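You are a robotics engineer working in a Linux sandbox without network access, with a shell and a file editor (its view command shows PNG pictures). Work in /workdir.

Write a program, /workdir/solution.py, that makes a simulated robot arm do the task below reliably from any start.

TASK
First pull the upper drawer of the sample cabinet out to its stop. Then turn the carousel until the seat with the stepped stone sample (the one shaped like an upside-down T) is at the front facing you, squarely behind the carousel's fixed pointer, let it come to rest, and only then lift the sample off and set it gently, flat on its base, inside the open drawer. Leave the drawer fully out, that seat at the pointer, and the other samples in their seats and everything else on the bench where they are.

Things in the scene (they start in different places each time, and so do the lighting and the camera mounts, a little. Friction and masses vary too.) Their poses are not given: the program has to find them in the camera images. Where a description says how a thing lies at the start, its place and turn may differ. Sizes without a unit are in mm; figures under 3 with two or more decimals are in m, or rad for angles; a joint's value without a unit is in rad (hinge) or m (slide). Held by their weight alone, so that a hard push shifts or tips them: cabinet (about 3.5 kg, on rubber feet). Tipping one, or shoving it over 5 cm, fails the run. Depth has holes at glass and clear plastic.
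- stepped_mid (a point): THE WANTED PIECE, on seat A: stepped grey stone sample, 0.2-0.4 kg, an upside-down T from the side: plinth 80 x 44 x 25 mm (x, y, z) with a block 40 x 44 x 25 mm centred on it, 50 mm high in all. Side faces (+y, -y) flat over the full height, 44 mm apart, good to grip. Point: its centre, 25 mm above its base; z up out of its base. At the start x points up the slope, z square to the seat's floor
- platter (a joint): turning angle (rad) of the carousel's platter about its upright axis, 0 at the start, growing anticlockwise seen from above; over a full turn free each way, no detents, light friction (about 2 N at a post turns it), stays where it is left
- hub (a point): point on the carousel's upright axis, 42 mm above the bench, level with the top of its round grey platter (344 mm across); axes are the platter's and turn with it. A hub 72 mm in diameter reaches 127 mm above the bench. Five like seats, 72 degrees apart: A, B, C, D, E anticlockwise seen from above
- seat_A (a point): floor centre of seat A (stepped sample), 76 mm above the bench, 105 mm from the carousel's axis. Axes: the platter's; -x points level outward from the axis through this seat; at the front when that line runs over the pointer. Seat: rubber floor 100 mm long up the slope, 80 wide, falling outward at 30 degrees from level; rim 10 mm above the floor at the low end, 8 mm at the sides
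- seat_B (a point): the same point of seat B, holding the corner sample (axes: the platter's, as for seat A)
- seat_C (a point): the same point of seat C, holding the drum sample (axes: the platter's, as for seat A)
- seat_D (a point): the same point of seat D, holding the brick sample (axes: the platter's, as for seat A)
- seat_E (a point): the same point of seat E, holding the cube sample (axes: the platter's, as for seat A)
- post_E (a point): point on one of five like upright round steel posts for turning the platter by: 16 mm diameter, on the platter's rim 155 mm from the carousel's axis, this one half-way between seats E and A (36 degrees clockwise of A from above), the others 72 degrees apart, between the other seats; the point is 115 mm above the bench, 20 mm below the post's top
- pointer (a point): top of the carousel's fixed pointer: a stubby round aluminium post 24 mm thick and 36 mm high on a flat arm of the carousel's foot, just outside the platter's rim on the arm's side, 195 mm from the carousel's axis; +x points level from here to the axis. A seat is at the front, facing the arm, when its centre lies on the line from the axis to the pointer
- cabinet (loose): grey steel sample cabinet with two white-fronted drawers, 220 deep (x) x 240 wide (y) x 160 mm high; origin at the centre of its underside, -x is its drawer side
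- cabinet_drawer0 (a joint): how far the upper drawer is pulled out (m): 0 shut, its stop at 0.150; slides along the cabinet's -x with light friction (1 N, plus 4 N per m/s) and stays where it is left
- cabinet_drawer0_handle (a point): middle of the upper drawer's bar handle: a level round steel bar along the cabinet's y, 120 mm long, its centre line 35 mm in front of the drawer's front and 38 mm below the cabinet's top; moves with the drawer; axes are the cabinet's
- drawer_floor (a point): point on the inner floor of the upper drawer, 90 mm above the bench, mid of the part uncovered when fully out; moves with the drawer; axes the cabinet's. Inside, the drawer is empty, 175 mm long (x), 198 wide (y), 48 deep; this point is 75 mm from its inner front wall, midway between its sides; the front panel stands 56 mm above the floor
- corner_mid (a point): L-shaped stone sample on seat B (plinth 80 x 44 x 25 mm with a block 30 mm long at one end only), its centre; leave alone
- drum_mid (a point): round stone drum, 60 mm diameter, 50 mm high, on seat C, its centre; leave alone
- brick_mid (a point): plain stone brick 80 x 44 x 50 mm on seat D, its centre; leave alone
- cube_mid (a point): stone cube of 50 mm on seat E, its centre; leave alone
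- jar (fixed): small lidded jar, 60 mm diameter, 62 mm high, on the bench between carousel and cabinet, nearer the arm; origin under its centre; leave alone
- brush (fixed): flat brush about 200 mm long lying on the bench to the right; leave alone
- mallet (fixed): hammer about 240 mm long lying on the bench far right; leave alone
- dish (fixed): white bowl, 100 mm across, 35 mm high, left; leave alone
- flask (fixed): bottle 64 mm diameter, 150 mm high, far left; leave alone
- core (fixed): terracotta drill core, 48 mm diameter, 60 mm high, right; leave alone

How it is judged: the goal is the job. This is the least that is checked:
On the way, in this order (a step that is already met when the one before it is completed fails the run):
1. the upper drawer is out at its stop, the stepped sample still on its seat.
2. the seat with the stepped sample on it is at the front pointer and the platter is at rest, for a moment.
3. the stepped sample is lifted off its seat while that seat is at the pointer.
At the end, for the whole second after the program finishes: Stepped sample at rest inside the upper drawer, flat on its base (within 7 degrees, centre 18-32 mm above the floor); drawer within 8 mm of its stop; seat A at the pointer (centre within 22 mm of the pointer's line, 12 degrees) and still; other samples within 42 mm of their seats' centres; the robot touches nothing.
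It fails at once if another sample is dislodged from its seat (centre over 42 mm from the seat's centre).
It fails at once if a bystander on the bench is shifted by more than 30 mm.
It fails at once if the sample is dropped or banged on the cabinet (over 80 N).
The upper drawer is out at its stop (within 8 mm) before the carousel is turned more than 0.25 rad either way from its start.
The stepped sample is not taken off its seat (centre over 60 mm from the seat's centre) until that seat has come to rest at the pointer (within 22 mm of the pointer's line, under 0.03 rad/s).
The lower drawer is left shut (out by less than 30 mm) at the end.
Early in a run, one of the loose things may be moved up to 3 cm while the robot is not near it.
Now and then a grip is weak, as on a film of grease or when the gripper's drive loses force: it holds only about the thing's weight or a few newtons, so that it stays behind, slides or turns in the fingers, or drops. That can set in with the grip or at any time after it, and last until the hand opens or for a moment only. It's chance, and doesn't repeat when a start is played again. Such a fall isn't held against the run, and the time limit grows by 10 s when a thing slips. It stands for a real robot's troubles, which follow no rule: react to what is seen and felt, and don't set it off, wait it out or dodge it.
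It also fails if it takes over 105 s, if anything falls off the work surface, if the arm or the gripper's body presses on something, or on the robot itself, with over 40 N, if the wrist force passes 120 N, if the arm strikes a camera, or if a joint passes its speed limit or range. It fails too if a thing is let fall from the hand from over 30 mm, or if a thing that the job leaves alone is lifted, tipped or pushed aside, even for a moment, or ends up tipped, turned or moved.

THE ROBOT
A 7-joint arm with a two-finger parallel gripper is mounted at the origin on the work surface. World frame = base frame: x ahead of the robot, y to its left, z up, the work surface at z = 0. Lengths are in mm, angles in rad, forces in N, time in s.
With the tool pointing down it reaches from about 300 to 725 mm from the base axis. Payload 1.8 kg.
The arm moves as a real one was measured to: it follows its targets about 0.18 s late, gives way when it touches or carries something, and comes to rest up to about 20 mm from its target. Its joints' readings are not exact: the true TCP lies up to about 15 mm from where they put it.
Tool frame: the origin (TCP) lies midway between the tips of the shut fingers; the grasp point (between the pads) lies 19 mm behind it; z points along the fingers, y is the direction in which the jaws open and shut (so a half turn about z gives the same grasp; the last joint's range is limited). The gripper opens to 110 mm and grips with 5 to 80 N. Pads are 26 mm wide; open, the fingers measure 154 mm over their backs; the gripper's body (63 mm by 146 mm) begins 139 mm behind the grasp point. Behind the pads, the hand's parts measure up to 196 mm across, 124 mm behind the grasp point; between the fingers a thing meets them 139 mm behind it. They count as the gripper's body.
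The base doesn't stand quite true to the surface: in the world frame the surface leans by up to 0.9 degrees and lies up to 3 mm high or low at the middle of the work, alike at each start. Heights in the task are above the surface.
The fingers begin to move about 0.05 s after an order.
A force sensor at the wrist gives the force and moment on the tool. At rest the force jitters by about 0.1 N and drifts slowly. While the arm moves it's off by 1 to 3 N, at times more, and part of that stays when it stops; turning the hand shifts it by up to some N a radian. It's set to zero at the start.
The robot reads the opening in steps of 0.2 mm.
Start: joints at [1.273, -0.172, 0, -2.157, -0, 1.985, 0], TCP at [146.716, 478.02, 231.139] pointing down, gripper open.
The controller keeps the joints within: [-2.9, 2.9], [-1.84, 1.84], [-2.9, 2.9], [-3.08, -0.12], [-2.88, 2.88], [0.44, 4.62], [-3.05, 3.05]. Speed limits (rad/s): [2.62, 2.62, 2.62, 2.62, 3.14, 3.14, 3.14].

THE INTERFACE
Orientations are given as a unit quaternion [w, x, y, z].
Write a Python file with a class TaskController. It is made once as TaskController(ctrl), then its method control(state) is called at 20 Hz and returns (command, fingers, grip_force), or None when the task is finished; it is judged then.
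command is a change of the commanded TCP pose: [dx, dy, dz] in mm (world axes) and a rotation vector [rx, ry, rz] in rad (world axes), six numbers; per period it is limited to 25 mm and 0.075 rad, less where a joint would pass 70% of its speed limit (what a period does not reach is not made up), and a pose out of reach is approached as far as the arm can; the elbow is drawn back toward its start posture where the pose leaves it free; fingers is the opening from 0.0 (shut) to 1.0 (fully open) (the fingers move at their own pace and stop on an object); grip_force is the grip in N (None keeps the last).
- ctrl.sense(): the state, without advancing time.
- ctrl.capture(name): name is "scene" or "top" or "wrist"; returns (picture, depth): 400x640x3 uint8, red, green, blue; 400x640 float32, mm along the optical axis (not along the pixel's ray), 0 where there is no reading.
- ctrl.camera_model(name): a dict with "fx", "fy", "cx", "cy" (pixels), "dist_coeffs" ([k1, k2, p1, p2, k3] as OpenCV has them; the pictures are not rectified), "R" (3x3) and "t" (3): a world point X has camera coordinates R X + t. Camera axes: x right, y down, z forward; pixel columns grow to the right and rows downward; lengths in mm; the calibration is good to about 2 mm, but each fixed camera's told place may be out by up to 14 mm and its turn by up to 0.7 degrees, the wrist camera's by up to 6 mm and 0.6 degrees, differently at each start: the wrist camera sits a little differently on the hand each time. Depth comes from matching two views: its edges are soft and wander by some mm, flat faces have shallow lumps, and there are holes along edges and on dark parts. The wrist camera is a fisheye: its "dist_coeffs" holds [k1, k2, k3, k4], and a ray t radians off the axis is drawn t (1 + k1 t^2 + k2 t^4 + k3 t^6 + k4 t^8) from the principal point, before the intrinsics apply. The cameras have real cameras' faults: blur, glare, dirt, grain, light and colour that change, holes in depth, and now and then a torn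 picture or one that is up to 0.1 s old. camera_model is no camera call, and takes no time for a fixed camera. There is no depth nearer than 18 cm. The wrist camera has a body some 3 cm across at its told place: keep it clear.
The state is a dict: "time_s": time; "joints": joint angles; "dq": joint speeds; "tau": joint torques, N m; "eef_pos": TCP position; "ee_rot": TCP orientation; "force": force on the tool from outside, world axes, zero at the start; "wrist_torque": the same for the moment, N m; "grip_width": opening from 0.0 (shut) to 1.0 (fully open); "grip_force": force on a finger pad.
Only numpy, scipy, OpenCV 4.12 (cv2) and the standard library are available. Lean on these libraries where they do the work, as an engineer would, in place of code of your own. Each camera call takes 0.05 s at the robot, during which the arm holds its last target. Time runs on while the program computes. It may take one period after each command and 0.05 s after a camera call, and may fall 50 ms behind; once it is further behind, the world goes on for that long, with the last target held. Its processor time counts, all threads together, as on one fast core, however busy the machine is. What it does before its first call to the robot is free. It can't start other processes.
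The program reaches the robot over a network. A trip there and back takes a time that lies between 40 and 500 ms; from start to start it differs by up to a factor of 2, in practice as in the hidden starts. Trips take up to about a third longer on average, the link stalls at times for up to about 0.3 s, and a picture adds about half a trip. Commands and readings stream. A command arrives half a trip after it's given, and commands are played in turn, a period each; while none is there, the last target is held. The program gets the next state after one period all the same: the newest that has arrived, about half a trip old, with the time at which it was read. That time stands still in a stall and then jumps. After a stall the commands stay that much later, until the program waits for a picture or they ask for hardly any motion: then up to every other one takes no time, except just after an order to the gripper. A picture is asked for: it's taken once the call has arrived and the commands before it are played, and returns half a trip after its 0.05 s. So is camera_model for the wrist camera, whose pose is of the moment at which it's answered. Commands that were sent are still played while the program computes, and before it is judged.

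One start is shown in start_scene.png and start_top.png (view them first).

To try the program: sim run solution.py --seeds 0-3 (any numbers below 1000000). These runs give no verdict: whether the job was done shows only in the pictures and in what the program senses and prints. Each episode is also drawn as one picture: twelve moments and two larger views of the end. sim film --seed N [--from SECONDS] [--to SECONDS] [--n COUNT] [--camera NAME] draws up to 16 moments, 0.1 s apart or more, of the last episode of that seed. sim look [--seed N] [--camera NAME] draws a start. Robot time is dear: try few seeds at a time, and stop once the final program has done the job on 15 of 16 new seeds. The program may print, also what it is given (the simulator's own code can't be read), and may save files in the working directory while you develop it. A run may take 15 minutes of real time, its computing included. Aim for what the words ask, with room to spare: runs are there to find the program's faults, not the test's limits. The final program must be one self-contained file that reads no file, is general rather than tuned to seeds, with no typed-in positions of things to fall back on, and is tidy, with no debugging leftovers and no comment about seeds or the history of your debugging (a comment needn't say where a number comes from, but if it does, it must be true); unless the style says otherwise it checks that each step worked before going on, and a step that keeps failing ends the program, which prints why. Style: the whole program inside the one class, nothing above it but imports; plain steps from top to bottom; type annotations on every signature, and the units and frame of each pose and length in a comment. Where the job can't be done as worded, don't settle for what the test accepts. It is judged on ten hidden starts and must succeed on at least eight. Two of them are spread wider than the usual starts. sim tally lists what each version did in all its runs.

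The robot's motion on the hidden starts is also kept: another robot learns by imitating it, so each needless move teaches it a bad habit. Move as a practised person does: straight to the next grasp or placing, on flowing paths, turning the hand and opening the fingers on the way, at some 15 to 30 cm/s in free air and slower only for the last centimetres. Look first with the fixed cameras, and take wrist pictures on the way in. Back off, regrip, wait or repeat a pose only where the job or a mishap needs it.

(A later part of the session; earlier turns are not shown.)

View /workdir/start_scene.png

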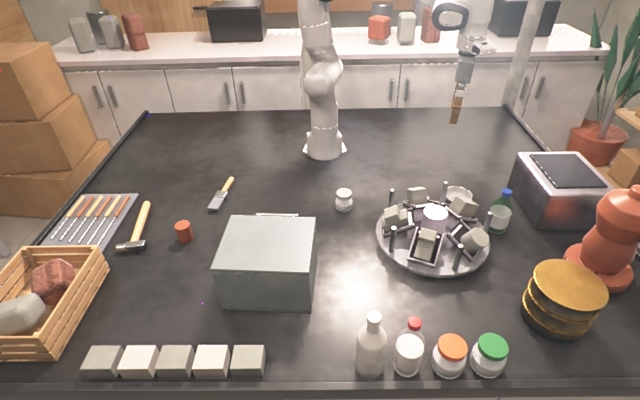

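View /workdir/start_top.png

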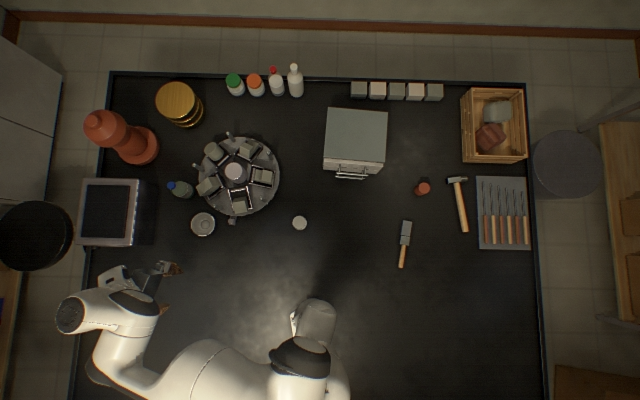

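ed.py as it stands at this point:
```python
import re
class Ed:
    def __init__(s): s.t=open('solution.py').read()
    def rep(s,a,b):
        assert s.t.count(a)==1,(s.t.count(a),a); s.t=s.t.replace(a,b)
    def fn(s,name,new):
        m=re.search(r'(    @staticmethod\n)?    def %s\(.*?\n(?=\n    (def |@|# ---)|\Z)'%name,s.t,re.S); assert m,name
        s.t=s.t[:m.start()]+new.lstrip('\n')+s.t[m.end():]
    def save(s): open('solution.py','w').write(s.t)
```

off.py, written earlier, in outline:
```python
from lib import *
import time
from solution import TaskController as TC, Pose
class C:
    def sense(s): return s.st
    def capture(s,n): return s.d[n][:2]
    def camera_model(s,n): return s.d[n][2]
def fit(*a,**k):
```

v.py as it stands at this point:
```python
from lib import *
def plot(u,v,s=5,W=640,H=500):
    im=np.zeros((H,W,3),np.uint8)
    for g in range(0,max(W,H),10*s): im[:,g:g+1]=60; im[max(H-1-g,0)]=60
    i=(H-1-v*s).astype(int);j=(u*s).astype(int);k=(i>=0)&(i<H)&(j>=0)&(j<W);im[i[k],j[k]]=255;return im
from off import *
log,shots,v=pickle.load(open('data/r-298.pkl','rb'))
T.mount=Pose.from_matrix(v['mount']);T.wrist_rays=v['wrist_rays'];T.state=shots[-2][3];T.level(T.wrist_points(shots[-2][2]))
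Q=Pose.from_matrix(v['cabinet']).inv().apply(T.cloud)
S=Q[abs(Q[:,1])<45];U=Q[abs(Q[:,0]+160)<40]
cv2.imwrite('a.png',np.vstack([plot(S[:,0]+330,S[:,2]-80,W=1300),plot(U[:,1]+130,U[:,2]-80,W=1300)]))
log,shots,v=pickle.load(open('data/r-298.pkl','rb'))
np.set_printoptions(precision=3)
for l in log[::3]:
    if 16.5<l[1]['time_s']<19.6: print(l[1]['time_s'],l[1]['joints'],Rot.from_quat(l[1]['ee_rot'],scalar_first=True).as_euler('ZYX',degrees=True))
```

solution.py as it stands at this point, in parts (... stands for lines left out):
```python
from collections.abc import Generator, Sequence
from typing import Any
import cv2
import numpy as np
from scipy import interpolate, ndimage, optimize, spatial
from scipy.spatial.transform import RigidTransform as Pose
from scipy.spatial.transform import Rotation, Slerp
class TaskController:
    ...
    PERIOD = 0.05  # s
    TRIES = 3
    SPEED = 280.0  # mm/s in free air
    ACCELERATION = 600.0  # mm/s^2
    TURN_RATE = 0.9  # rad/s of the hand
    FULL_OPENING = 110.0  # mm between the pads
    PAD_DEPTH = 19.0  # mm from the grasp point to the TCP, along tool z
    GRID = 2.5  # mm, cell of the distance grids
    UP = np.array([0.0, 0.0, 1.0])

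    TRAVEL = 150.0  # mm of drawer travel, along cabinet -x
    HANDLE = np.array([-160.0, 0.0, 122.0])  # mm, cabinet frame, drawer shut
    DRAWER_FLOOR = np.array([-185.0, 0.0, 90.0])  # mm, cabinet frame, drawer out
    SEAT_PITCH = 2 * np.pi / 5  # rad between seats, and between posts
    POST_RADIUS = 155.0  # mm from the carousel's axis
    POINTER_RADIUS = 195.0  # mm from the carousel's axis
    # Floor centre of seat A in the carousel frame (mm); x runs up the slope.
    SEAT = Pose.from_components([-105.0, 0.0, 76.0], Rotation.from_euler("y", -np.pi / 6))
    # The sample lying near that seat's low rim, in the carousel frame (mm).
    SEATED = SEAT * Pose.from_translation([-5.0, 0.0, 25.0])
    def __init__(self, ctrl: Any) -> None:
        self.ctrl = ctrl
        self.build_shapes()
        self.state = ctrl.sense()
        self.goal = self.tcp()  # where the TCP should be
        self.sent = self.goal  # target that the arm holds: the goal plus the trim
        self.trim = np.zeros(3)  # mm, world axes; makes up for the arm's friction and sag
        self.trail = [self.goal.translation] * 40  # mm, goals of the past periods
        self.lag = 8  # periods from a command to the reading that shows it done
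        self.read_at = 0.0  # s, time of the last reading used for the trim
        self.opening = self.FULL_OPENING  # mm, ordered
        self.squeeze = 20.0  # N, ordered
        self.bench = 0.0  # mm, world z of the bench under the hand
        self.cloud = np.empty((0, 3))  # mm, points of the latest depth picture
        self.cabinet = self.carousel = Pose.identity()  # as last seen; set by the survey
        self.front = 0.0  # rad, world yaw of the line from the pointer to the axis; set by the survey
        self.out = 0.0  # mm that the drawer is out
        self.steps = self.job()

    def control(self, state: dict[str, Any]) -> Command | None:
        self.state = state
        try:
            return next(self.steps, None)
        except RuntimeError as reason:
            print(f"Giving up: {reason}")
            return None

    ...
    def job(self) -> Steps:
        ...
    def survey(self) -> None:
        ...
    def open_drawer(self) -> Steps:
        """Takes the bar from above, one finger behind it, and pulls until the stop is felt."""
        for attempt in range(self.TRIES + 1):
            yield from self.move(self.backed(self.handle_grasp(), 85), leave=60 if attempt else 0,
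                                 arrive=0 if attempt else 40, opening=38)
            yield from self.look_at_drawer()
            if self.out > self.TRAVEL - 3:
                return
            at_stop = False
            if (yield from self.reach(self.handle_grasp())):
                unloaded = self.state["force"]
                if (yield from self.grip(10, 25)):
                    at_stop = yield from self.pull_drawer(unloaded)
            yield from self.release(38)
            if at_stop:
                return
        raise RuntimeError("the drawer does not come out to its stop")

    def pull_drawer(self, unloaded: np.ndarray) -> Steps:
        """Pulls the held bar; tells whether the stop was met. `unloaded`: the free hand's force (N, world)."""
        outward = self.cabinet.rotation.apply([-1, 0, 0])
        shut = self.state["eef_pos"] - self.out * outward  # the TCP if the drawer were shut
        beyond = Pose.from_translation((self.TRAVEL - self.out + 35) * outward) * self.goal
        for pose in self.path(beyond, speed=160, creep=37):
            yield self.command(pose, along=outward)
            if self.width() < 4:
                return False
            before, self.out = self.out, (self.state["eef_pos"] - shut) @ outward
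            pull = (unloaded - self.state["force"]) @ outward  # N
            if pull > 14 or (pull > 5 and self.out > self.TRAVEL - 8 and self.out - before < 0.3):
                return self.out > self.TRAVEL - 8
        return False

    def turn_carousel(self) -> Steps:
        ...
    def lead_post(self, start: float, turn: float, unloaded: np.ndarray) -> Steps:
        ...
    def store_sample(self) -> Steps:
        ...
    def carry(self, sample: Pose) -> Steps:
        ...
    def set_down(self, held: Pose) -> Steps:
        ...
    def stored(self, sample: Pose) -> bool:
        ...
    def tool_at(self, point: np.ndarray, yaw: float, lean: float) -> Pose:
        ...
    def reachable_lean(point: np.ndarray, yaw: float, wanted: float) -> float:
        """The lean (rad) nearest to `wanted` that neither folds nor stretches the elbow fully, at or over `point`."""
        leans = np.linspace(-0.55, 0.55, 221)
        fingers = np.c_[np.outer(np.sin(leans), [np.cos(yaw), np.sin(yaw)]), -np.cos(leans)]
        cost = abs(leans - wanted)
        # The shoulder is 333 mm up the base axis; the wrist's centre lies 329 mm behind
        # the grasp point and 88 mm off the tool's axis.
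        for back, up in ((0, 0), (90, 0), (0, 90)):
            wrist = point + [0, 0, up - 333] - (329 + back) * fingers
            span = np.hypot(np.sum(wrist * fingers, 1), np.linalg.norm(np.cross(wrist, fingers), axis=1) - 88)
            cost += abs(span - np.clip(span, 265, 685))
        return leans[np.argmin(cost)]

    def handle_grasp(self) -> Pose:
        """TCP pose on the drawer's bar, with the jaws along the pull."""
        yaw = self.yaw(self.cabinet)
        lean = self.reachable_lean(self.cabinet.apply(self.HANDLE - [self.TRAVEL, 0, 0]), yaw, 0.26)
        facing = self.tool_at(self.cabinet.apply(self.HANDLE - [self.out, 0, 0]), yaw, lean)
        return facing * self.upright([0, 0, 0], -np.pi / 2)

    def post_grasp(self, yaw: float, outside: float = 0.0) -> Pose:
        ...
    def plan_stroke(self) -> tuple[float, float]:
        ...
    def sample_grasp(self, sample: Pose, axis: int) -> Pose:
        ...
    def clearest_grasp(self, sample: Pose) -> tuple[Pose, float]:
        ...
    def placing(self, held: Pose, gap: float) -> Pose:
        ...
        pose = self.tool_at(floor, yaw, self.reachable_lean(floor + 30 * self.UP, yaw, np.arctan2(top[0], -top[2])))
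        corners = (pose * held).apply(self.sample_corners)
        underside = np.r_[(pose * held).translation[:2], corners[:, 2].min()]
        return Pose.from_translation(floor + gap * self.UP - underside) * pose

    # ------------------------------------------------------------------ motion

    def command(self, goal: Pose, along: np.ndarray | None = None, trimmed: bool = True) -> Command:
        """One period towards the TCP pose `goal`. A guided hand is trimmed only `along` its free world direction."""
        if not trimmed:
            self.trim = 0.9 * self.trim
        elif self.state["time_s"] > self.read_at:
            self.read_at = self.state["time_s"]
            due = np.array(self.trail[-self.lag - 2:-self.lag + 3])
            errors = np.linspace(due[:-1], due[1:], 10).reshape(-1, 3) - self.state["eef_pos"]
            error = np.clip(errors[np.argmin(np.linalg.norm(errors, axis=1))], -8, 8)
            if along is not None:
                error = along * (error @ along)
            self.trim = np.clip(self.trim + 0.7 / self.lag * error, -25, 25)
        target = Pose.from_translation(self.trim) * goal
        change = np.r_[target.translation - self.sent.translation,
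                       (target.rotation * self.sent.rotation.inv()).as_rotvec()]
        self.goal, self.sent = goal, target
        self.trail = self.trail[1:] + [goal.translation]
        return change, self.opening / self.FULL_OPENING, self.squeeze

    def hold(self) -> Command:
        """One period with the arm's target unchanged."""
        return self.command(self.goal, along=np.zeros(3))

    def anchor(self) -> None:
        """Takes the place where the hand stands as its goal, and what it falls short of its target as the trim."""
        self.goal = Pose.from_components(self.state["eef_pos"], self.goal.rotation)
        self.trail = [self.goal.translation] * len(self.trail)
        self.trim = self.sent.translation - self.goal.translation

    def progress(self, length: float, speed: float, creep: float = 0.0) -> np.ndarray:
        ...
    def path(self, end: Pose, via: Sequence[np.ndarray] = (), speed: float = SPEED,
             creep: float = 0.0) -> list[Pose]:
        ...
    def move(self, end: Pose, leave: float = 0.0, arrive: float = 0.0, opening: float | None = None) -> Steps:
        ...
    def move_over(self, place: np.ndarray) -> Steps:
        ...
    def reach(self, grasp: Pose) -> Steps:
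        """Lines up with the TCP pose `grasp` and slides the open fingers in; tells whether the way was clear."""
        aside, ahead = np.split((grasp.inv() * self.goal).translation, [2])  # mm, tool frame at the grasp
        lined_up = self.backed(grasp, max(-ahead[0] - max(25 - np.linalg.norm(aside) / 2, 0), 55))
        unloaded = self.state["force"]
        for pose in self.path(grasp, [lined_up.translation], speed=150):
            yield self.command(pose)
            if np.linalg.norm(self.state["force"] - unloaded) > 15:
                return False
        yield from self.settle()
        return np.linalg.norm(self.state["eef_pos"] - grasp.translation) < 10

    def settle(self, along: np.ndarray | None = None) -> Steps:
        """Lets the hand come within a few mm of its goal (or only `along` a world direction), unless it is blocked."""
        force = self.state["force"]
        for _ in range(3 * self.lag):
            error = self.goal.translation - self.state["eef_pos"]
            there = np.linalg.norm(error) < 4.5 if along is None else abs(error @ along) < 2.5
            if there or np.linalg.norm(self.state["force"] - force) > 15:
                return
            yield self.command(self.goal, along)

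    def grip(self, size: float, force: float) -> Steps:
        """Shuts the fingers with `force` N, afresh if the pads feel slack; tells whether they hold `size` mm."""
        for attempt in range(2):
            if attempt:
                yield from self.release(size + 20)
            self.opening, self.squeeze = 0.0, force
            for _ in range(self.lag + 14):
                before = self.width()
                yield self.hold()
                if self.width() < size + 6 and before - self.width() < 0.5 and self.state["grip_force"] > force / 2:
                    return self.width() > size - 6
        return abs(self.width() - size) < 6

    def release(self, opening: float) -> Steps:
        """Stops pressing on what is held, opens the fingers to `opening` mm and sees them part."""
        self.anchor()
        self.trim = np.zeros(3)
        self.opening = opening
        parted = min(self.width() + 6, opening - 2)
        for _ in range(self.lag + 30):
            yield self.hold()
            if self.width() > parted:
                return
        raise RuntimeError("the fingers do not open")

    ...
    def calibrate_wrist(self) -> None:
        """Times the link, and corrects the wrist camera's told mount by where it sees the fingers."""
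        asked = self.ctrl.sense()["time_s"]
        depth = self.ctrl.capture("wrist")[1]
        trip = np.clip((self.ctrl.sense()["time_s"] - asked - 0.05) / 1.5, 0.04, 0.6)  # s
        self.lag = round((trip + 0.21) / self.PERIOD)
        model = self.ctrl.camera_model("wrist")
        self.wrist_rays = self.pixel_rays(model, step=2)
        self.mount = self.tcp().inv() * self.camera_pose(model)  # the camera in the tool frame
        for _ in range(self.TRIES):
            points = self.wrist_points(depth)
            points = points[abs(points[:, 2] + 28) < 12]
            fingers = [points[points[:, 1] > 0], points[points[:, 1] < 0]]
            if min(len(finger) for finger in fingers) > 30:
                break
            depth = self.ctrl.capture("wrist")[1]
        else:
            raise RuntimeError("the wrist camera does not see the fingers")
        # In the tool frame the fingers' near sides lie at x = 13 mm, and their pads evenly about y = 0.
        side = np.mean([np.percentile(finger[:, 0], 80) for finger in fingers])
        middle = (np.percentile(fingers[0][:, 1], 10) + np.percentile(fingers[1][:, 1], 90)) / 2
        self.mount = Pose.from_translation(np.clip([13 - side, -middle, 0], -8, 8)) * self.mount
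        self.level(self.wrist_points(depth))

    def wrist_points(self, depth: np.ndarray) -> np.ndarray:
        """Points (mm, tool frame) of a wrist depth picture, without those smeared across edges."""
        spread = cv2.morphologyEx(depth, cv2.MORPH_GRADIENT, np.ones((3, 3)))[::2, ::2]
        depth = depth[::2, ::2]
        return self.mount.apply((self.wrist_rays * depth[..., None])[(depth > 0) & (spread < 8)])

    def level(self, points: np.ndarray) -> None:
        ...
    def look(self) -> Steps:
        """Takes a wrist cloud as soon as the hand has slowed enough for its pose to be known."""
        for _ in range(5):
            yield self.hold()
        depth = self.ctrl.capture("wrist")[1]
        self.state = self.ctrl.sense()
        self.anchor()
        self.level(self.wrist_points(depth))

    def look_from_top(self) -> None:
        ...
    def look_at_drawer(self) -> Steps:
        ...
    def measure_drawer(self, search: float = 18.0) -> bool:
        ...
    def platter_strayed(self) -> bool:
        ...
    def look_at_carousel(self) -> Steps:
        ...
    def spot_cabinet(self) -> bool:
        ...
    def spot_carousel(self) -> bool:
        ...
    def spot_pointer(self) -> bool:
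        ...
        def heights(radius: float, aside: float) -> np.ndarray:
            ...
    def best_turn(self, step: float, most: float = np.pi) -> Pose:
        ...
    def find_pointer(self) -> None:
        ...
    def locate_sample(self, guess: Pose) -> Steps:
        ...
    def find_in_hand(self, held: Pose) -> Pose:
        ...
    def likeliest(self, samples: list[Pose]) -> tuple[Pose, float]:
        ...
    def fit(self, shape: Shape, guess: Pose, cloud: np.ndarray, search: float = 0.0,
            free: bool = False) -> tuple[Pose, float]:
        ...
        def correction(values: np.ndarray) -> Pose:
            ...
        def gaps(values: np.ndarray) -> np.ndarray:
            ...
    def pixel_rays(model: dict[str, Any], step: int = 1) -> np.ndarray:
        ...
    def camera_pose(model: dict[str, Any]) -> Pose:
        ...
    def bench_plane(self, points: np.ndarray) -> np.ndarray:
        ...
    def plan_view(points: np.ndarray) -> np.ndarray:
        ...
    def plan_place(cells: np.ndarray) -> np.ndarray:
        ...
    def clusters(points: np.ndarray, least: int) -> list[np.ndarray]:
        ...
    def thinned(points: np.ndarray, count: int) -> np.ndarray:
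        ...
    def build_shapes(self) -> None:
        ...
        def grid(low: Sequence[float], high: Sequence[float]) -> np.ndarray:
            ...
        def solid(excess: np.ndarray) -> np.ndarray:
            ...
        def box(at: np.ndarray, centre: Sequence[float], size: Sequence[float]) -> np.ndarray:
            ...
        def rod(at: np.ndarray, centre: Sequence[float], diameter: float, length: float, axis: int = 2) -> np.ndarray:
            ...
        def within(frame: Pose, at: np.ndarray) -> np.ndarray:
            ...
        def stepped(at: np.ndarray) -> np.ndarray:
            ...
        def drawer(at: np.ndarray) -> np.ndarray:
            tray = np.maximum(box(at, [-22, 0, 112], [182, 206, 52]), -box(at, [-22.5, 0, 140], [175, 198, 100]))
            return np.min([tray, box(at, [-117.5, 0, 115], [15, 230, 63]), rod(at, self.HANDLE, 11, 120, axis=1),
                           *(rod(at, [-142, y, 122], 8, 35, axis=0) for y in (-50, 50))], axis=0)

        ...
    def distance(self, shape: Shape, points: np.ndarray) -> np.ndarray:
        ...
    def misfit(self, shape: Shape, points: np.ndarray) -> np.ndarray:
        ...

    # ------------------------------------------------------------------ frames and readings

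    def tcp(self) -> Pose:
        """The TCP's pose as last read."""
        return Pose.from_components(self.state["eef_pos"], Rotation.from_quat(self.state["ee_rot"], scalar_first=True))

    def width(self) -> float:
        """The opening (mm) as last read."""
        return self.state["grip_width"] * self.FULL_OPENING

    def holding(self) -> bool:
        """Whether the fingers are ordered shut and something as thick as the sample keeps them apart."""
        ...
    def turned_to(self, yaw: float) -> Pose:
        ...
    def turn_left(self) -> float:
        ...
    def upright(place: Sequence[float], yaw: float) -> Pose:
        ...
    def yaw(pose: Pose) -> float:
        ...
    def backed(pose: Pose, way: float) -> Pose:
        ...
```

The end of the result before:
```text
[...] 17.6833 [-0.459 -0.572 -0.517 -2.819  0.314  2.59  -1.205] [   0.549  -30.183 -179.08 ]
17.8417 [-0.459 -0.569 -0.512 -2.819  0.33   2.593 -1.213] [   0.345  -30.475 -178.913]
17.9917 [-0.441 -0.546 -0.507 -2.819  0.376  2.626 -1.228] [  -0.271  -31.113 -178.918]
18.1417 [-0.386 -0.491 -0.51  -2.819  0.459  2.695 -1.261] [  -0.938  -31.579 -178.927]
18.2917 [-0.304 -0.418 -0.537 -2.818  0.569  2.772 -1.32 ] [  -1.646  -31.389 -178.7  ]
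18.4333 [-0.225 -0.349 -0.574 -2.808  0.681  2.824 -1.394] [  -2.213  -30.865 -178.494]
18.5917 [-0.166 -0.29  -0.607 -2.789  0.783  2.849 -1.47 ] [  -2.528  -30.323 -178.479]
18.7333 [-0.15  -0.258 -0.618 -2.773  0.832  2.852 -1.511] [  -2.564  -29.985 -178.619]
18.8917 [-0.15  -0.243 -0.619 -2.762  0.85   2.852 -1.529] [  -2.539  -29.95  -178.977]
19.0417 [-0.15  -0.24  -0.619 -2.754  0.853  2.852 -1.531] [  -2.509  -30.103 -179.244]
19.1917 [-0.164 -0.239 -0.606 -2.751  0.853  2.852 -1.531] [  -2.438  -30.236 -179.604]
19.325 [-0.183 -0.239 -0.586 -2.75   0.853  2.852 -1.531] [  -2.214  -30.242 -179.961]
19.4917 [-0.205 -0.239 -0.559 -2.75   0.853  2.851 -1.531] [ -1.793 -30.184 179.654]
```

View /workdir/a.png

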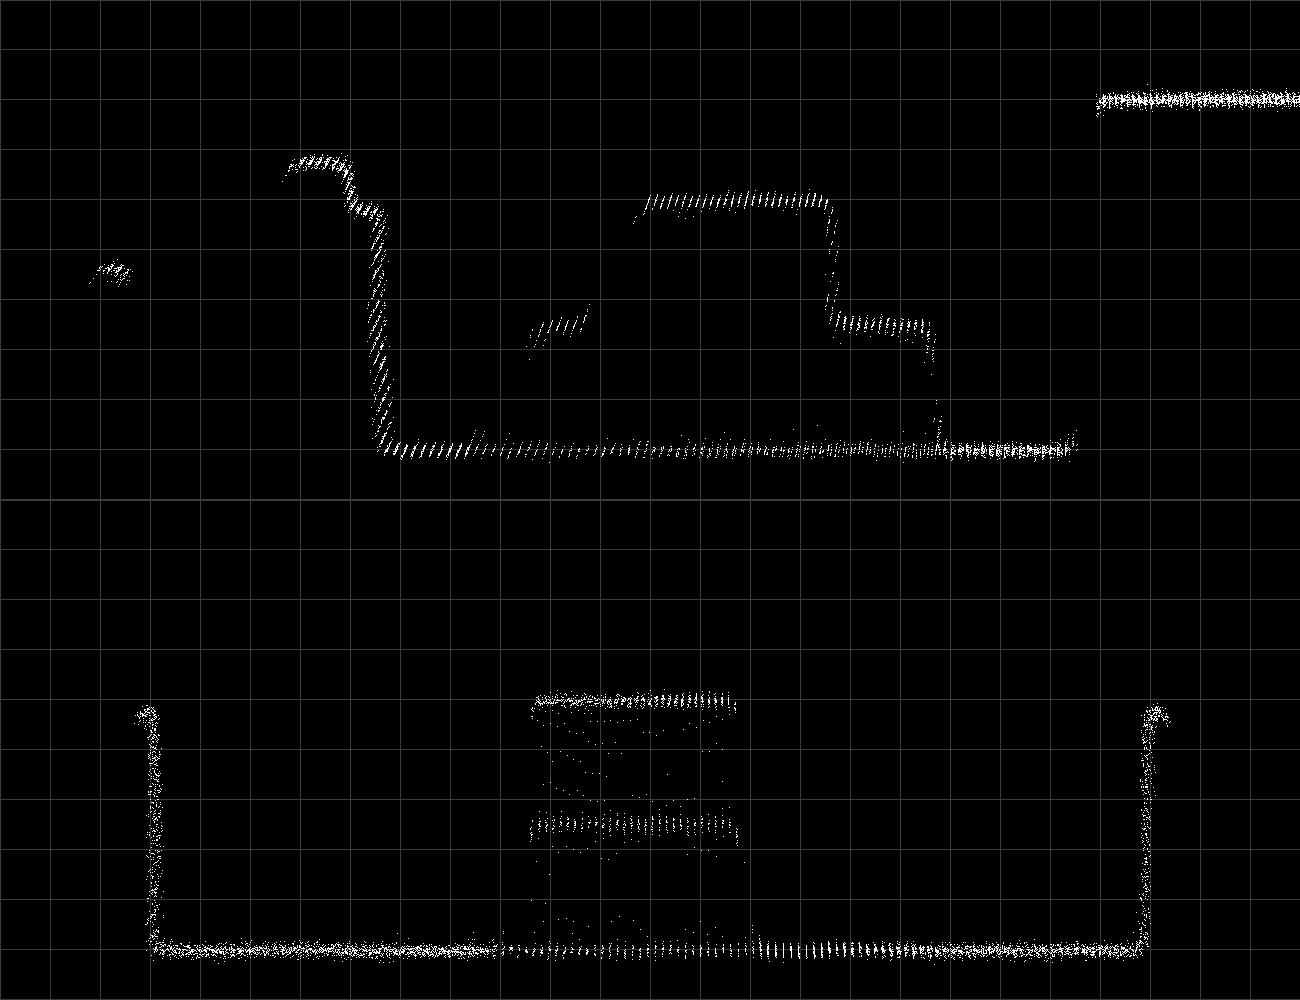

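```bash
cd /workdir; cat > e2.py <<'E'
from ed import Ed
e=Ed()
e.rep("[-185.0, 0.0, 90.0]","[-180.0, 0.0, 90.0]")
e.rep("box(at, [-22, 0, 112], [182, 206, 52]), -box(at, [-22.5, 0, 140], [175, 198, 100])","box(at, [-17, 0, 112], [187, 209, 52]), -box(at, [-17, 0, 140], [175, 198, 100])")
e.fn('command','''
    def command(self, goal: Pose, along: np.ndarray | None = None, trimmed: bool = True) -> Command:
        """One period towards the TCP pose `goal`. A guided hand is trimmed only `along` its free world direction."""
        if not trimmed:
            self.trim = 0.9 * self.trim
        elif self.fresh:
            # Compare with the goals that had reached the arm when it was read; trust it the less the faster they ran.
            due = np.array(self.trail[-self.lag - 2:][:4])
            errors = np.linspace(due[:-1], due[1:], 10).reshape(-1, 3) - self.heading_for()
            error = np.clip(errors[np.argmin(np.linalg.norm(errors, axis=1))], -8, 8)
            if along is not None:
                error = along * (error @ along)
            pace = max(np.linalg.norm(due[-1] - due[0]) / (3 * self.PERIOD), np.linalg.norm(self.velocity))
            self.trim = np.clip(self.trim + error * 0.9 / (self.lag + 4) / (1 + (pace / 70) ** 2), -20, 20)
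        target = Pose.from_translation(self.trim) * goal
        change = np.r_[target.translation - self.sent.translation,
                       (target.rotation * self.sent.rotation.inv()).as_rotvec()]
        self.goal, self.sent = goal, target
        self.trail = self.trail[1:] + [goal.translation]
        return change, self.opening / self.FULL_OPENING, self.squeeze
''')
e.rep('''        change = np.r_[target.translation - self.sent.translation,
                       (target.rotation * self.sent.rotation.inv()).as_rotvec()]
        self.goal, self.sent = goal, target
''','''        shift = goal.translation + self.trim - self.sent.translation
        shift *= min(1, 17 / (np.linalg.norm(shift) + 1e-9))  # well within what one period may ask
        change = np.r_[shift, (goal.rotation * self.sent.rotation.inv()).as_rotvec()]
        self.goal, self.sent = goal, Pose.from_components(self.sent.translation + shift, goal.rotation)
''')
e.rep("        target = Pose.from_translation(self.trim) * goal\n","")
e.rep('''        self.lag = 8  # periods from a command to the reading that shows it done
        self.read_at = 0.0  # s, time of the last reading used for the trim
''','''        self.lag = 4  # periods from a command to the first reading taken after it has arrived
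        self.fresh = False  # whether this period brought a new reading
        self.velocity = np.zeros(3)  # mm/s of the TCP, world axes
''')
e.rep('''        self.state = state
        try:''','''        elapsed = state["time_s"] - self.state["time_s"]
        self.fresh = elapsed > 0
        if self.fresh:
            self.velocity = (state["eef_pos"] - self.state["eef_pos"]) / elapsed
        self.state = state
        try:''')
e.rep("round((trip + 0.21) / self.PERIOD)","round(1.15 * trip / self.PERIOD) + 1")
e.rep('''        trip = np.clip((self.ctrl.sense()["time_s"] - asked - 0.05) / 1.5, 0.04, 0.6)  # s
''','''        trip = np.clip(self.ctrl.sense()["time_s"] - asked - 0.05, 0.04, 0.6)  # s
''')
e.fn('settle','''
    def settle(self, along: np.ndarray | None = None) -> Steps:
        """Lets the hand slow down close to its goal (or only `along` a world direction), unless it is blocked."""
        force = self.state["force"]
        for _ in range(self.lag + 16):
            error = self.goal.translation - self.heading_for()
            if along is None:
                there = np.linalg.norm(error) < 5.5 and np.linalg.norm(self.velocity) < 60
            else:
                there = abs(error @ along) < 3 and np.linalg.norm(self.velocity) < 20
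            if there or np.linalg.norm(self.state["force"] - force) > 15:
                return
            yield self.command(self.goal, along)
''')
e.rep('''        for pose in self.path(grasp, [lined_up.translation], speed=150):''','''        for pose in self.path(grasp, [lined_up.translation], speed=150, creep=2):''')
e.rep('''        return np.linalg.norm(self.state["eef_pos"] - grasp.translation) < 10''','''        return np.all(abs(grasp.inv().apply(self.heading_for())) < [12, 14, 10])''')
e.rep("np.clip(span, 265, 685)","np.clip(span, 300, 685)")
e.rep('''    def anchor(self) -> None:
        """Takes the place where the hand stands as its goal, and what it falls short of its target as the trim."""''','''    def anchor(self, keep: float) -> None:
        """Takes the place where the hand stands as its goal, and the share `keep` of its shortfall as the trim."""''')
e.rep("self.trim = self.sent.translation - self.goal.translation","self.trim = keep * (self.sent.translation - self.goal.translation)")
e.rep("        self.anchor()\n        self.trim = np.zeros(3)\n","        self.anchor(keep=0)\n")
e.rep("        self.anchor()\n","        self.anchor(keep=0.7)\n")
e.rep('''    def width(self)''','''    def heading_for(self) -> np.ndarray:
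        """Where (mm) the TCP would end up if its target stood still: the arm runs a little behind it."""
        return self.state["eef_pos"] + 0.15 * self.velocity

    def width(self)''')
e.rep("opening=38)","opening=29)");e.rep("release(38)","release(29)")
e.rep('''        facing = self.tool_at(self.cabinet.apply(self.HANDLE - [self.out, 0, 0]), yaw, lean)
''','''        # A shallow hold, a little to the outside, keeps the far finger's back off the drawer's front.
        facing = self.tool_at(self.cabinet.apply(self.HANDLE - [self.out + 2, 0, -6]), yaw, lean)
''')
e.rep("range(self.lag + 14)","range(self.lag + 18)")
e.rep("speed=160, creep=37","speed=160, creep=38")
e.save()
E
python3 e2.py; cat > v.py <<'E'
from off import *
T.fit=of
for f in ('-298','316','-241'):
  log,shots,v=pickle.load(open(f'data/r{f}.pkl','rb'))
  T.mount=Pose.from_matrix(v['mount']);T.wrist_rays=v['wrist_rays']
  p=T.wrist_points(shots[0][2]);print([np.percentile(abs(p[(abs(p[:,2]-z)<2)&(p[:,0]>9),1]),98).round(1).item()-55 for z in(-15,-25,-35,-45)])
  for s in shots[5:]:
    if s[0]=='wrist':
      T.state=s[3];T.level(T.wrist_points(s[2]));T.cabinet=Pose.from_matrix(v['cabinet']);T.out=150;print(T.measure_drawer(),T.out)
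E
python3 v.py; cat solution.py wrap.py > dev.py && sim run dev.py --seeds 2-5 > last.txt; grep -v ' fit \|likeliest 1 ' last.txt
```

```text
7.050869941711426
[4.799999999999997, 11.799999999999997, 15.400000000000006, 18.099999999999994]
True 150
True 150
True 152.37392648928133
True 149.68407109616254
[7.399999999999999, 12.0, 15.599999999999994, 18.700000000000003]
True 151.8222778151444
True 148.86104050220374
True 145.88745092249974
[3.700000000000003, 10.299999999999997, 14.299999999999997, 18.0]
True 145.33606325371457
True 148.40975960105064
True 145.84325340245502
seed 2: ran (29.7 s, 0.53 s of it while the program computed)
  peaks (forces smoothed over 0.04 s; joint_speed as a share of its limit): {'wrist_N': 11.13, 'joint_speed': 0.6}
  printed:
          top pointer -7.3 True
    0.0 move err [-0.3  0.5 -0. ] F [0. 0. 0.] w 110.0 g 0
    4.3 look_at_drawer/look err [-9.4  3.7 12.1] F [ 0.4  0.  -0.5] w 29.1 g 0
          out 0.0 -> 0.0 True
    4.5 reach err [-0.3  0.8 -0.6] F [ 0.2  0.1 -0.3] w 29.1 g 0
    6.0 reach/settle err [-3.4  0.8  6.2] F [ 0.   0.  -0.8] w 29.1 g 0
    6.2 grip err [-2.3 -0.2 -1.3] F [ 0.1  0.1 -0.4] w 29.1 g 0
    6.5 pull_drawer err [-0.4 -0.6 -1.7] F [-1.2 -0.2  1.5] w 8.0 g 25
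    8.7 release err [0. 0. 0.] F [ 6.4 -1.  -4.4] w 8.0 g 25
    8.9 move err [-1.   0.1 -0.7] F [-0.4  0.3  0.2] w 18.9 g 0
    11.5 look_at_carousel/look err [-8.7 -6.4 12.3] F [-0.6  0.5 -0.1] w 50.0 g 0
          pointer -6.4 left -63.6
    11.8 reach err [-0.4 -0.5  0.4] F [ 0.4  0.3 -0. ] w 50.0 g 0
    13.2 reach/settle err [-2.  -1.3  6. ] F [ 0.7 -0.2 -0.3] w 50.0 g 0
    13.3 grip err [-1.5 -0.  -0.8] F [-0.2  0.3 -0.2] w 50.0 g 0
    13.7 lead_post err [-1.2  0.6 -0.4] F [ 1.2  0.5 -2.2] w 13.4 g 20
    15.3 lead_post/settle err [-12.4 -16.2   0.5] F [-0.8 -0.9  1.3] w 13.4 g 20
    15.7 release err [0. 0. 0.] F [-1.8 -0.4  2.3] w 13.4 g 20
    15.9 move err [ 0.6  0.1 -0.5] F [-0.2  0.1  0.4] w 22.6 g 0
    17.4 look_at_carousel/look err [-0.7 16.6  9.5] F [-0.5 -0.2  0.3] w 71.9 g 0
          pointer -6.7 left -1.3
    17.6 reach err [0.1 1.  4.1] F [-0.4 -0.8  0. ] w 71.9 g 0
    19.0 reach/settle err [-13.7  -8.6  16.4] F [ 0.1  0.1 -1. ] w 71.9 g 0
    19.9 grip err [-1.1 -4.2  3.8] F [-0.7 -0.1 -0. ] w 71.9 g 0
    20.4 carry err [ 1.1  0.6 -0.5] F [-2.  -1.4  1.8] w 42.1 g 45
    23.4 carry/look err [-10.5  12.4   8.7] F [ 0.3 -0.7 -2.4] w 42.1 g 45
          out 148.1 -> 151.9 True
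    23.7 carry/set_down err [-1.2 -3.9  7.2] F [ 0.3 -0.7 -3.2] w 42.1 g 45
    26.0 release err [0. 0. 0.] F [-1.6  0.6  2.8] w 42.1 g 45
    26.3 move err [ 2.3 -0.4 -0.7] F [-0.3 -0.5  0.4] w 58.7 g 0
    27.4 look err [  3.1   4.6 -19.4] F [-0.9  0.4  0.7] w 71.9 g 0
          out 151.9 -> 148.3 True
          end left -0.5 False
    Done: the sample stands in the open drawer.
    27.6  err [ 0.3 -0.2  0. ] F [ 0.  -0.3  0.4] w 71.9 g 0
    lag 4 q4min -2.77 file 317
seed 3: ran (29.42 s, 0.49 s of it while the program computed)
  peaks (forces smoothed over 0.04 s; joint_speed as a share of its limit): {'wrist_N': 16.33, 'joint_speed': 0.48}
  printed:
          top pointer 1.6 True
    0.0 move err [-0.4  0.3 -0. ] F [0. 0. 0.] w 110.0 g 0
    3.2 look_at_drawer/look err [-7.2 -0.8 16.6] F [ 0.6 -0.9 -0.1] w 29.1 g 0
          out 0.0 -> 0.0 True
    3.5 reach err [-1.7  2.   0. ] F [-0.2 -0.  -0.7] w 29.1 g 0
    5.1 reach/settle err [-5.   4.3  6.2] F [-0.   0.  -0.6] w 29.1 g 0
    5.3 grip err [-3.3  3.3 -1. ] F [ 0.2  0.1 -0.4] w 29.1 g 0
    5.8 pull_drawer err [-1.8  2.5 -0.7] F [0.  0.2 0. ] w 8.0 g 25
    8.2 release err [0. 0. 0.] F [ 9.4  1.5 -8.1] w 8.0 g 25
    8.6 move err [-1.7 -0.1 -0.7] F [ 0.  -0.5 -0.2] w 18.9 g 0
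    11.8 look_at_carousel/look err [-4.7 10.3 18.2] F [-0.8 -1.   0.4] w 50.0 g 0
          pointer 1.9 left -63.5
    12.1 reach err [-0.6 -0.8  2.7] F [-0.1 -0.3 -1.1] w 50.0 g 0
    13.5 reach/settle err [-1.6 -2.2 11.7] F [ 0.2 -0.6 -1.6] w 50.0 g 0
    13.6 grip err [-1.6 -1.9  5.3] F [ 0.1 -0.7 -1. ] w 50.0 g 0
    14.1 lead_post err [-1.  -2.2  1.1] F [-1.5  0.9  0.6] w 13.7 g 20
    15.7 lead_post/settle err [ -7.1 -13.5   1.8] F [-2.5  0.6  3.5] w 13.4 g 20
    16.0 release err [0. 0. 0.] F [-2.5  1.3  4.1] w 13.4 g 20
    16.3 move err [ 0.1 -0.2 -0.3] F [ 0.  -0.7 -0.1] w 20.4 g 0
    17.8 look_at_carousel/look err [-16.2   8.2  13.3] F [-0.3 -0.9  0.3] w 71.9 g 0
          pointer 1.7 left -1.6
    18.0 reach err [-2.7 -0.4  3.1] F [ 0.2 -0.6 -0.1] w 71.9 g 0
    19.6 reach/settle err [-7.   7.2  8.3] F [ 0.3  0.2 -0.5] w 71.9 g 0
    19.7 grip err [-4.5  4.9  1.3] F [ 0.5 -0.  -0.1] w 71.9 g 0
    20.1 carry err [-1.4  0.2  1.2] F [-1.6  1.2  0.2] w 42.1 g 45
    23.2 carry/look err [-7.9 -1.7  7.4] F [ 0.7  1.1 -1. ] w 42.1 g 45
          out 150.3 -> 151.3 True
    23.4 carry/set_down err [-1.2  1.3  1.7] F [ 0.6  0.3 -3.4] w 42.1 g 45
    25.7 release err [0. 0. 0.] F [-1.9 -0.6  4.1] w 42.1 g 45
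    26.0 move err [ 1.9  0.2 -0.7] F [ 0.2 -0.1 -0.3] w 58.7 g 0
    27.0 look err [  3.9  -1.6 -18.7] F [ 0.2 -0.7  0.7] w 71.9 g 0
          out 151.3 -> 148.7 True
          end left -1.0 False
    Done: the sample stands in the open drawer.
    27.3  err [0.3 0.3 0. ] F [-0.   0.1 -0. ] w 71.9 g 0
    lag 5 q4min -2.82 file -297
seed 4: ran (28.13 s, 0.38 s of it while the program computed)
  peaks (forces smoothed over 0.04 s; joint_speed as a share of its limit): {'wrist_N': 11.15, 'joint_speed': 0.64}
  printed:
          top pointer -7.2 True
    0.0 move err [-0.2  0.5 -0. ] F [0. 0. 0.] w 110.0 g 0
    4.3 look_at_drawer/look err [-9.6  4.8 12.8] F [ 0.4 -0.5 -1.9] w 29.1 g 0
          out 0.0 -> 0.0 True
    4.5 reach err [-1.1  2.6  5.6] F [ 0.1  0.3 -0.2] w 29.1 g 0
    6.4 reach/settle err [-3.2  1.3  2.4] F [-0.7 -0.1 -0.8] w 29.1 g 0
    6.5 grip err [-2.5  0.7 -1.8] F [ 0.1  0.1 -0.6] w 29.1 g 0
    6.8 pull_drawer err [-0.6  0.3 -1.5] F [-1.   0.5  1.9] w 8.0 g 25
    8.9 release err [0. 0. 0.] F [ 5.4 -0.4 -4.1] w 8.0 g 25
    9.2 move err [-1.4 -0.2 -1. ] F [-0.7 -0.3  0.6] w 23.1 g 0
    11.5 look_at_carousel/look err [-9.8 -6.2 11.9] F [ 0.6  1.2 -0.4] w 50.0 g 0
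          pointer -6.7 left -63.9
    11.8 reach err [-0.6 -1.5  0.3] F [ 0.3  0.5 -0.6] w 50.0 g 0
    13.2 reach/settle err [-6.9 -2.1  1.7] F [-0.1  0.8 -0.8] w 50.0 g 0
    13.4 grip err [-5.5 -1.1 -2.6] F [ 0.1  0.4 -0. ] w 50.0 g 0
    13.8 lead_post err [-1.4 -0.5  1.4] F [-0.5  0.3 -0.9] w 13.7 g 20
    15.4 lead_post/settle err [ -9.5 -13.1   2.3] F [ 0.3 -0.7  0.5] w 13.4 g 20
    15.8 release err [0. 0. 0.] F [-1.6 -0.1  1.9] w 13.4 g 20
    16.0 move err [ 0.6  0.  -0.6] F [ 0.1  0.5 -0. ] w 30.6 g 0
    17.5 look_at_carousel/look err [-3.5  3.9  5.3] F [-0.3 -0.7 -0.1] w 71.9 g 0
          pointer -6.1 left -0.5
    17.7 reach err [-0.7 -0.6 -0.1] F [ 0.2  0.2 -0.4] w 71.9 g 0
    19.1 reach/settle err [-11.4  -7.3   6.1] F [ 0.5  0.3 -0.6] w 71.9 g 0
    19.4 grip err [-6.2 -4.3 -0.3] F [0.  0.7 0.1] w 71.9 g 0
    19.7 carry err [-2.6 -2.1  1.3] F [-3.4 -0.8  2.7] w 42.1 g 45
    22.4 carry/look err [-7.5  0.7  4.3] F [ 0.6 -0.2 -2.8] w 42.1 g 45
          out 147.5 -> 152.2 True
    22.7 carry/set_down err [-1.6 -1.4  1.3] F [ 0.3  0.2 -3.7] w 42.1 g 45
    24.7 release err [0. 0. 0.] F [-2.   1.4  2.6] w 42.1 g 45
    24.9 move err [ 1.4 -0.1 -0.6] F [0.1 0.2 0.2] w 48.8 g 0
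    26.0 look err [  3.3   4.5 -13.9] F [ 0.3 -0.   1.1] w 71.9 g 0
          out 152.2 -> 149.7 True
          end left 1.6 False
    Done: the sample stands in the open drawer.
    26.2  err [ 0.3 -0.2  0.1] F [-0.   0.3  0.1] w 71.9 g 0
    lag 4 q4min -2.76 file 178
seed 5: ran (32.4 s, 0.49 s of it while the program computed)
  peaks (forces smoothed over 0.04 s; joint_speed as a share of its limit): {'wrist_N': 19.39, 'joint_speed': 0.6}
  printed:
          top pointer -3.5 True
    0.0 move err [-0.4  0.2 -0. ] F [0. 0. 0.] w 110.0 g 0
    3.5 look_at_drawer/look err [-10.   -6.   16.8] F [-0.2 -1.  -0.5] w 29.1 g 0
          out 0.0 -> 0.0 True
    3.7 reach err [-1.8 -1.5  5.6] F [ 0.3  0.5 -0.6] w 29.1 g 0
    5.2 release err [0. 0. 0.] F [-12.   -5.7  16.1] w 28.9 g 13
    5.3 move err [ 0.1 -0.4  0. ] F [-10.1  -2.2  10.9] w 28.9 g 12
    6.2 look_at_drawer/look err [ -4.9   4.6 -17.7] F [-0.8 -0.   0.3] w 29.1 g 0
          out 0.0 -> 0.0 True
    6.5 reach err [0.4 0.4 0.4] F [ 0.4 -0.1  0.1] w 29.1 g 0
    8.0 reach/settle err [-5.2 -2.6 10.3] F [ 0.8  0.2 -0.6] w 29.1 g 0
    8.2 grip err [-2.8 -3.  -1. ] F [ 0.2 -0.1 -0.5] w 29.1 g 0
    8.6 pull_drawer err [-1.9 -1.7 -0.6] F [ 0.5  0.1 -1.2] w 8.0 g 25
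    11.0 release err [0. 0. 0.] F [ 5.9 -0.3 -3.5] w 8.0 g 25
    11.3 move err [-1.4  0.4 -0.7] F [-0.6  0.1 -0.2] w 20.7 g 0
    14.3 look_at_carousel/look err [-8.1  6.4 16. ] F [ 0.6 -1.3  0.4] w 50.0 g 0
          pointer -3.8 left -64.0
    14.5 reach err [-1.4 -0.5  2.8] F [ 0.1  0.1 -0.2] w 50.0 g 0
    16.0 reach/settle err [-4.5 -0.8 23.7] F [ 0.  -0.7 -0.5] w 50.0 g 0
    16.3 grip err [-0.8 -0.6 -0.9] F [ 0.1 -0.3 -0.2] w 50.0 g 0
    16.9 lead_post err [-1.  -1.6 -1.5] F [-0.6  0.  -0.3] w 13.9 g 20
    18.5 lead_post/settle err [-14.1 -19.4  -0.1] F [ 4.6 -4.3 -4.9] w 13.4 g 20
    18.9 release err [0. 0. 0.] F [-0.7 -0.8  0.5] w 13.4 g 20
    19.3 move err [ 0.2  0.1 -0.3] F [ 0.1 -0.6 -0.2] w 27.6 g 0
    20.7 look_at_carousel/look err [-9.7  0.8 15. ] F [-0.2 -2.5 -1.1] w 71.9 g 0
          pointer -3.6 left -3.3
    21.0 reach err [-3.3 -4.2  7.4] F [ 0.1 -0.9  0.4] w 71.9 g 0
    22.6 reach/settle err [-10.5   8.4   6.3] F [ 0.1 -0.3 -0.2] w 71.9 g 0
    22.9 grip err [-5.2  4.8 -1.7] F [ 0.1  0.  -0.4] w 71.9 g 0
    23.3 carry err [-1.1  1.6  0.9] F [-1.1  0.2 -0. ] w 42.1 g 45
    26.1 carry/look err [-9.7 -0.8  4.3] F [ 0.   1.8 -2.2] w 42.1 g 45
          out 148.8 -> 151.2 True
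    26.4 carry/set_down err [-3.1  3.5  2.5] F [ 0.6 -0.2 -4.5] w 42.1 g 45
    28.6 release err [0. 0. 0.] F [-2.1 -1.   2.4] w 42.1 g 45
    28.9 move err [ 1.5  0.2 -0.6] F [ 0.2 -0.2  0.3] w 56.2 g 0
    29.9 look err [  2.2  -2.  -21.1] F [ 0.4 -0.4  1.4] w 71.9 g 0
          out 151.2 -> 149.7 True
          end left -2.9 False
    Done: the sample stands in the open drawer.
    30.2  err [ 0.3  0.2 -0.1] F [ 0.6 -0.1  0.4] w 71.9 g 0
    lag 5 q4min -2.77 file -198
seed 2 drawn, picture: /workdir/pics/film_18_2.png
seed 3 drawn, picture: /workdir/pics/film_18_3.png
seed 4 drawn, picture: /workdir/pics/film_18_4.png
seed 5 drawn, picture: /workdir/pics/film_18_5.png
4 run
```

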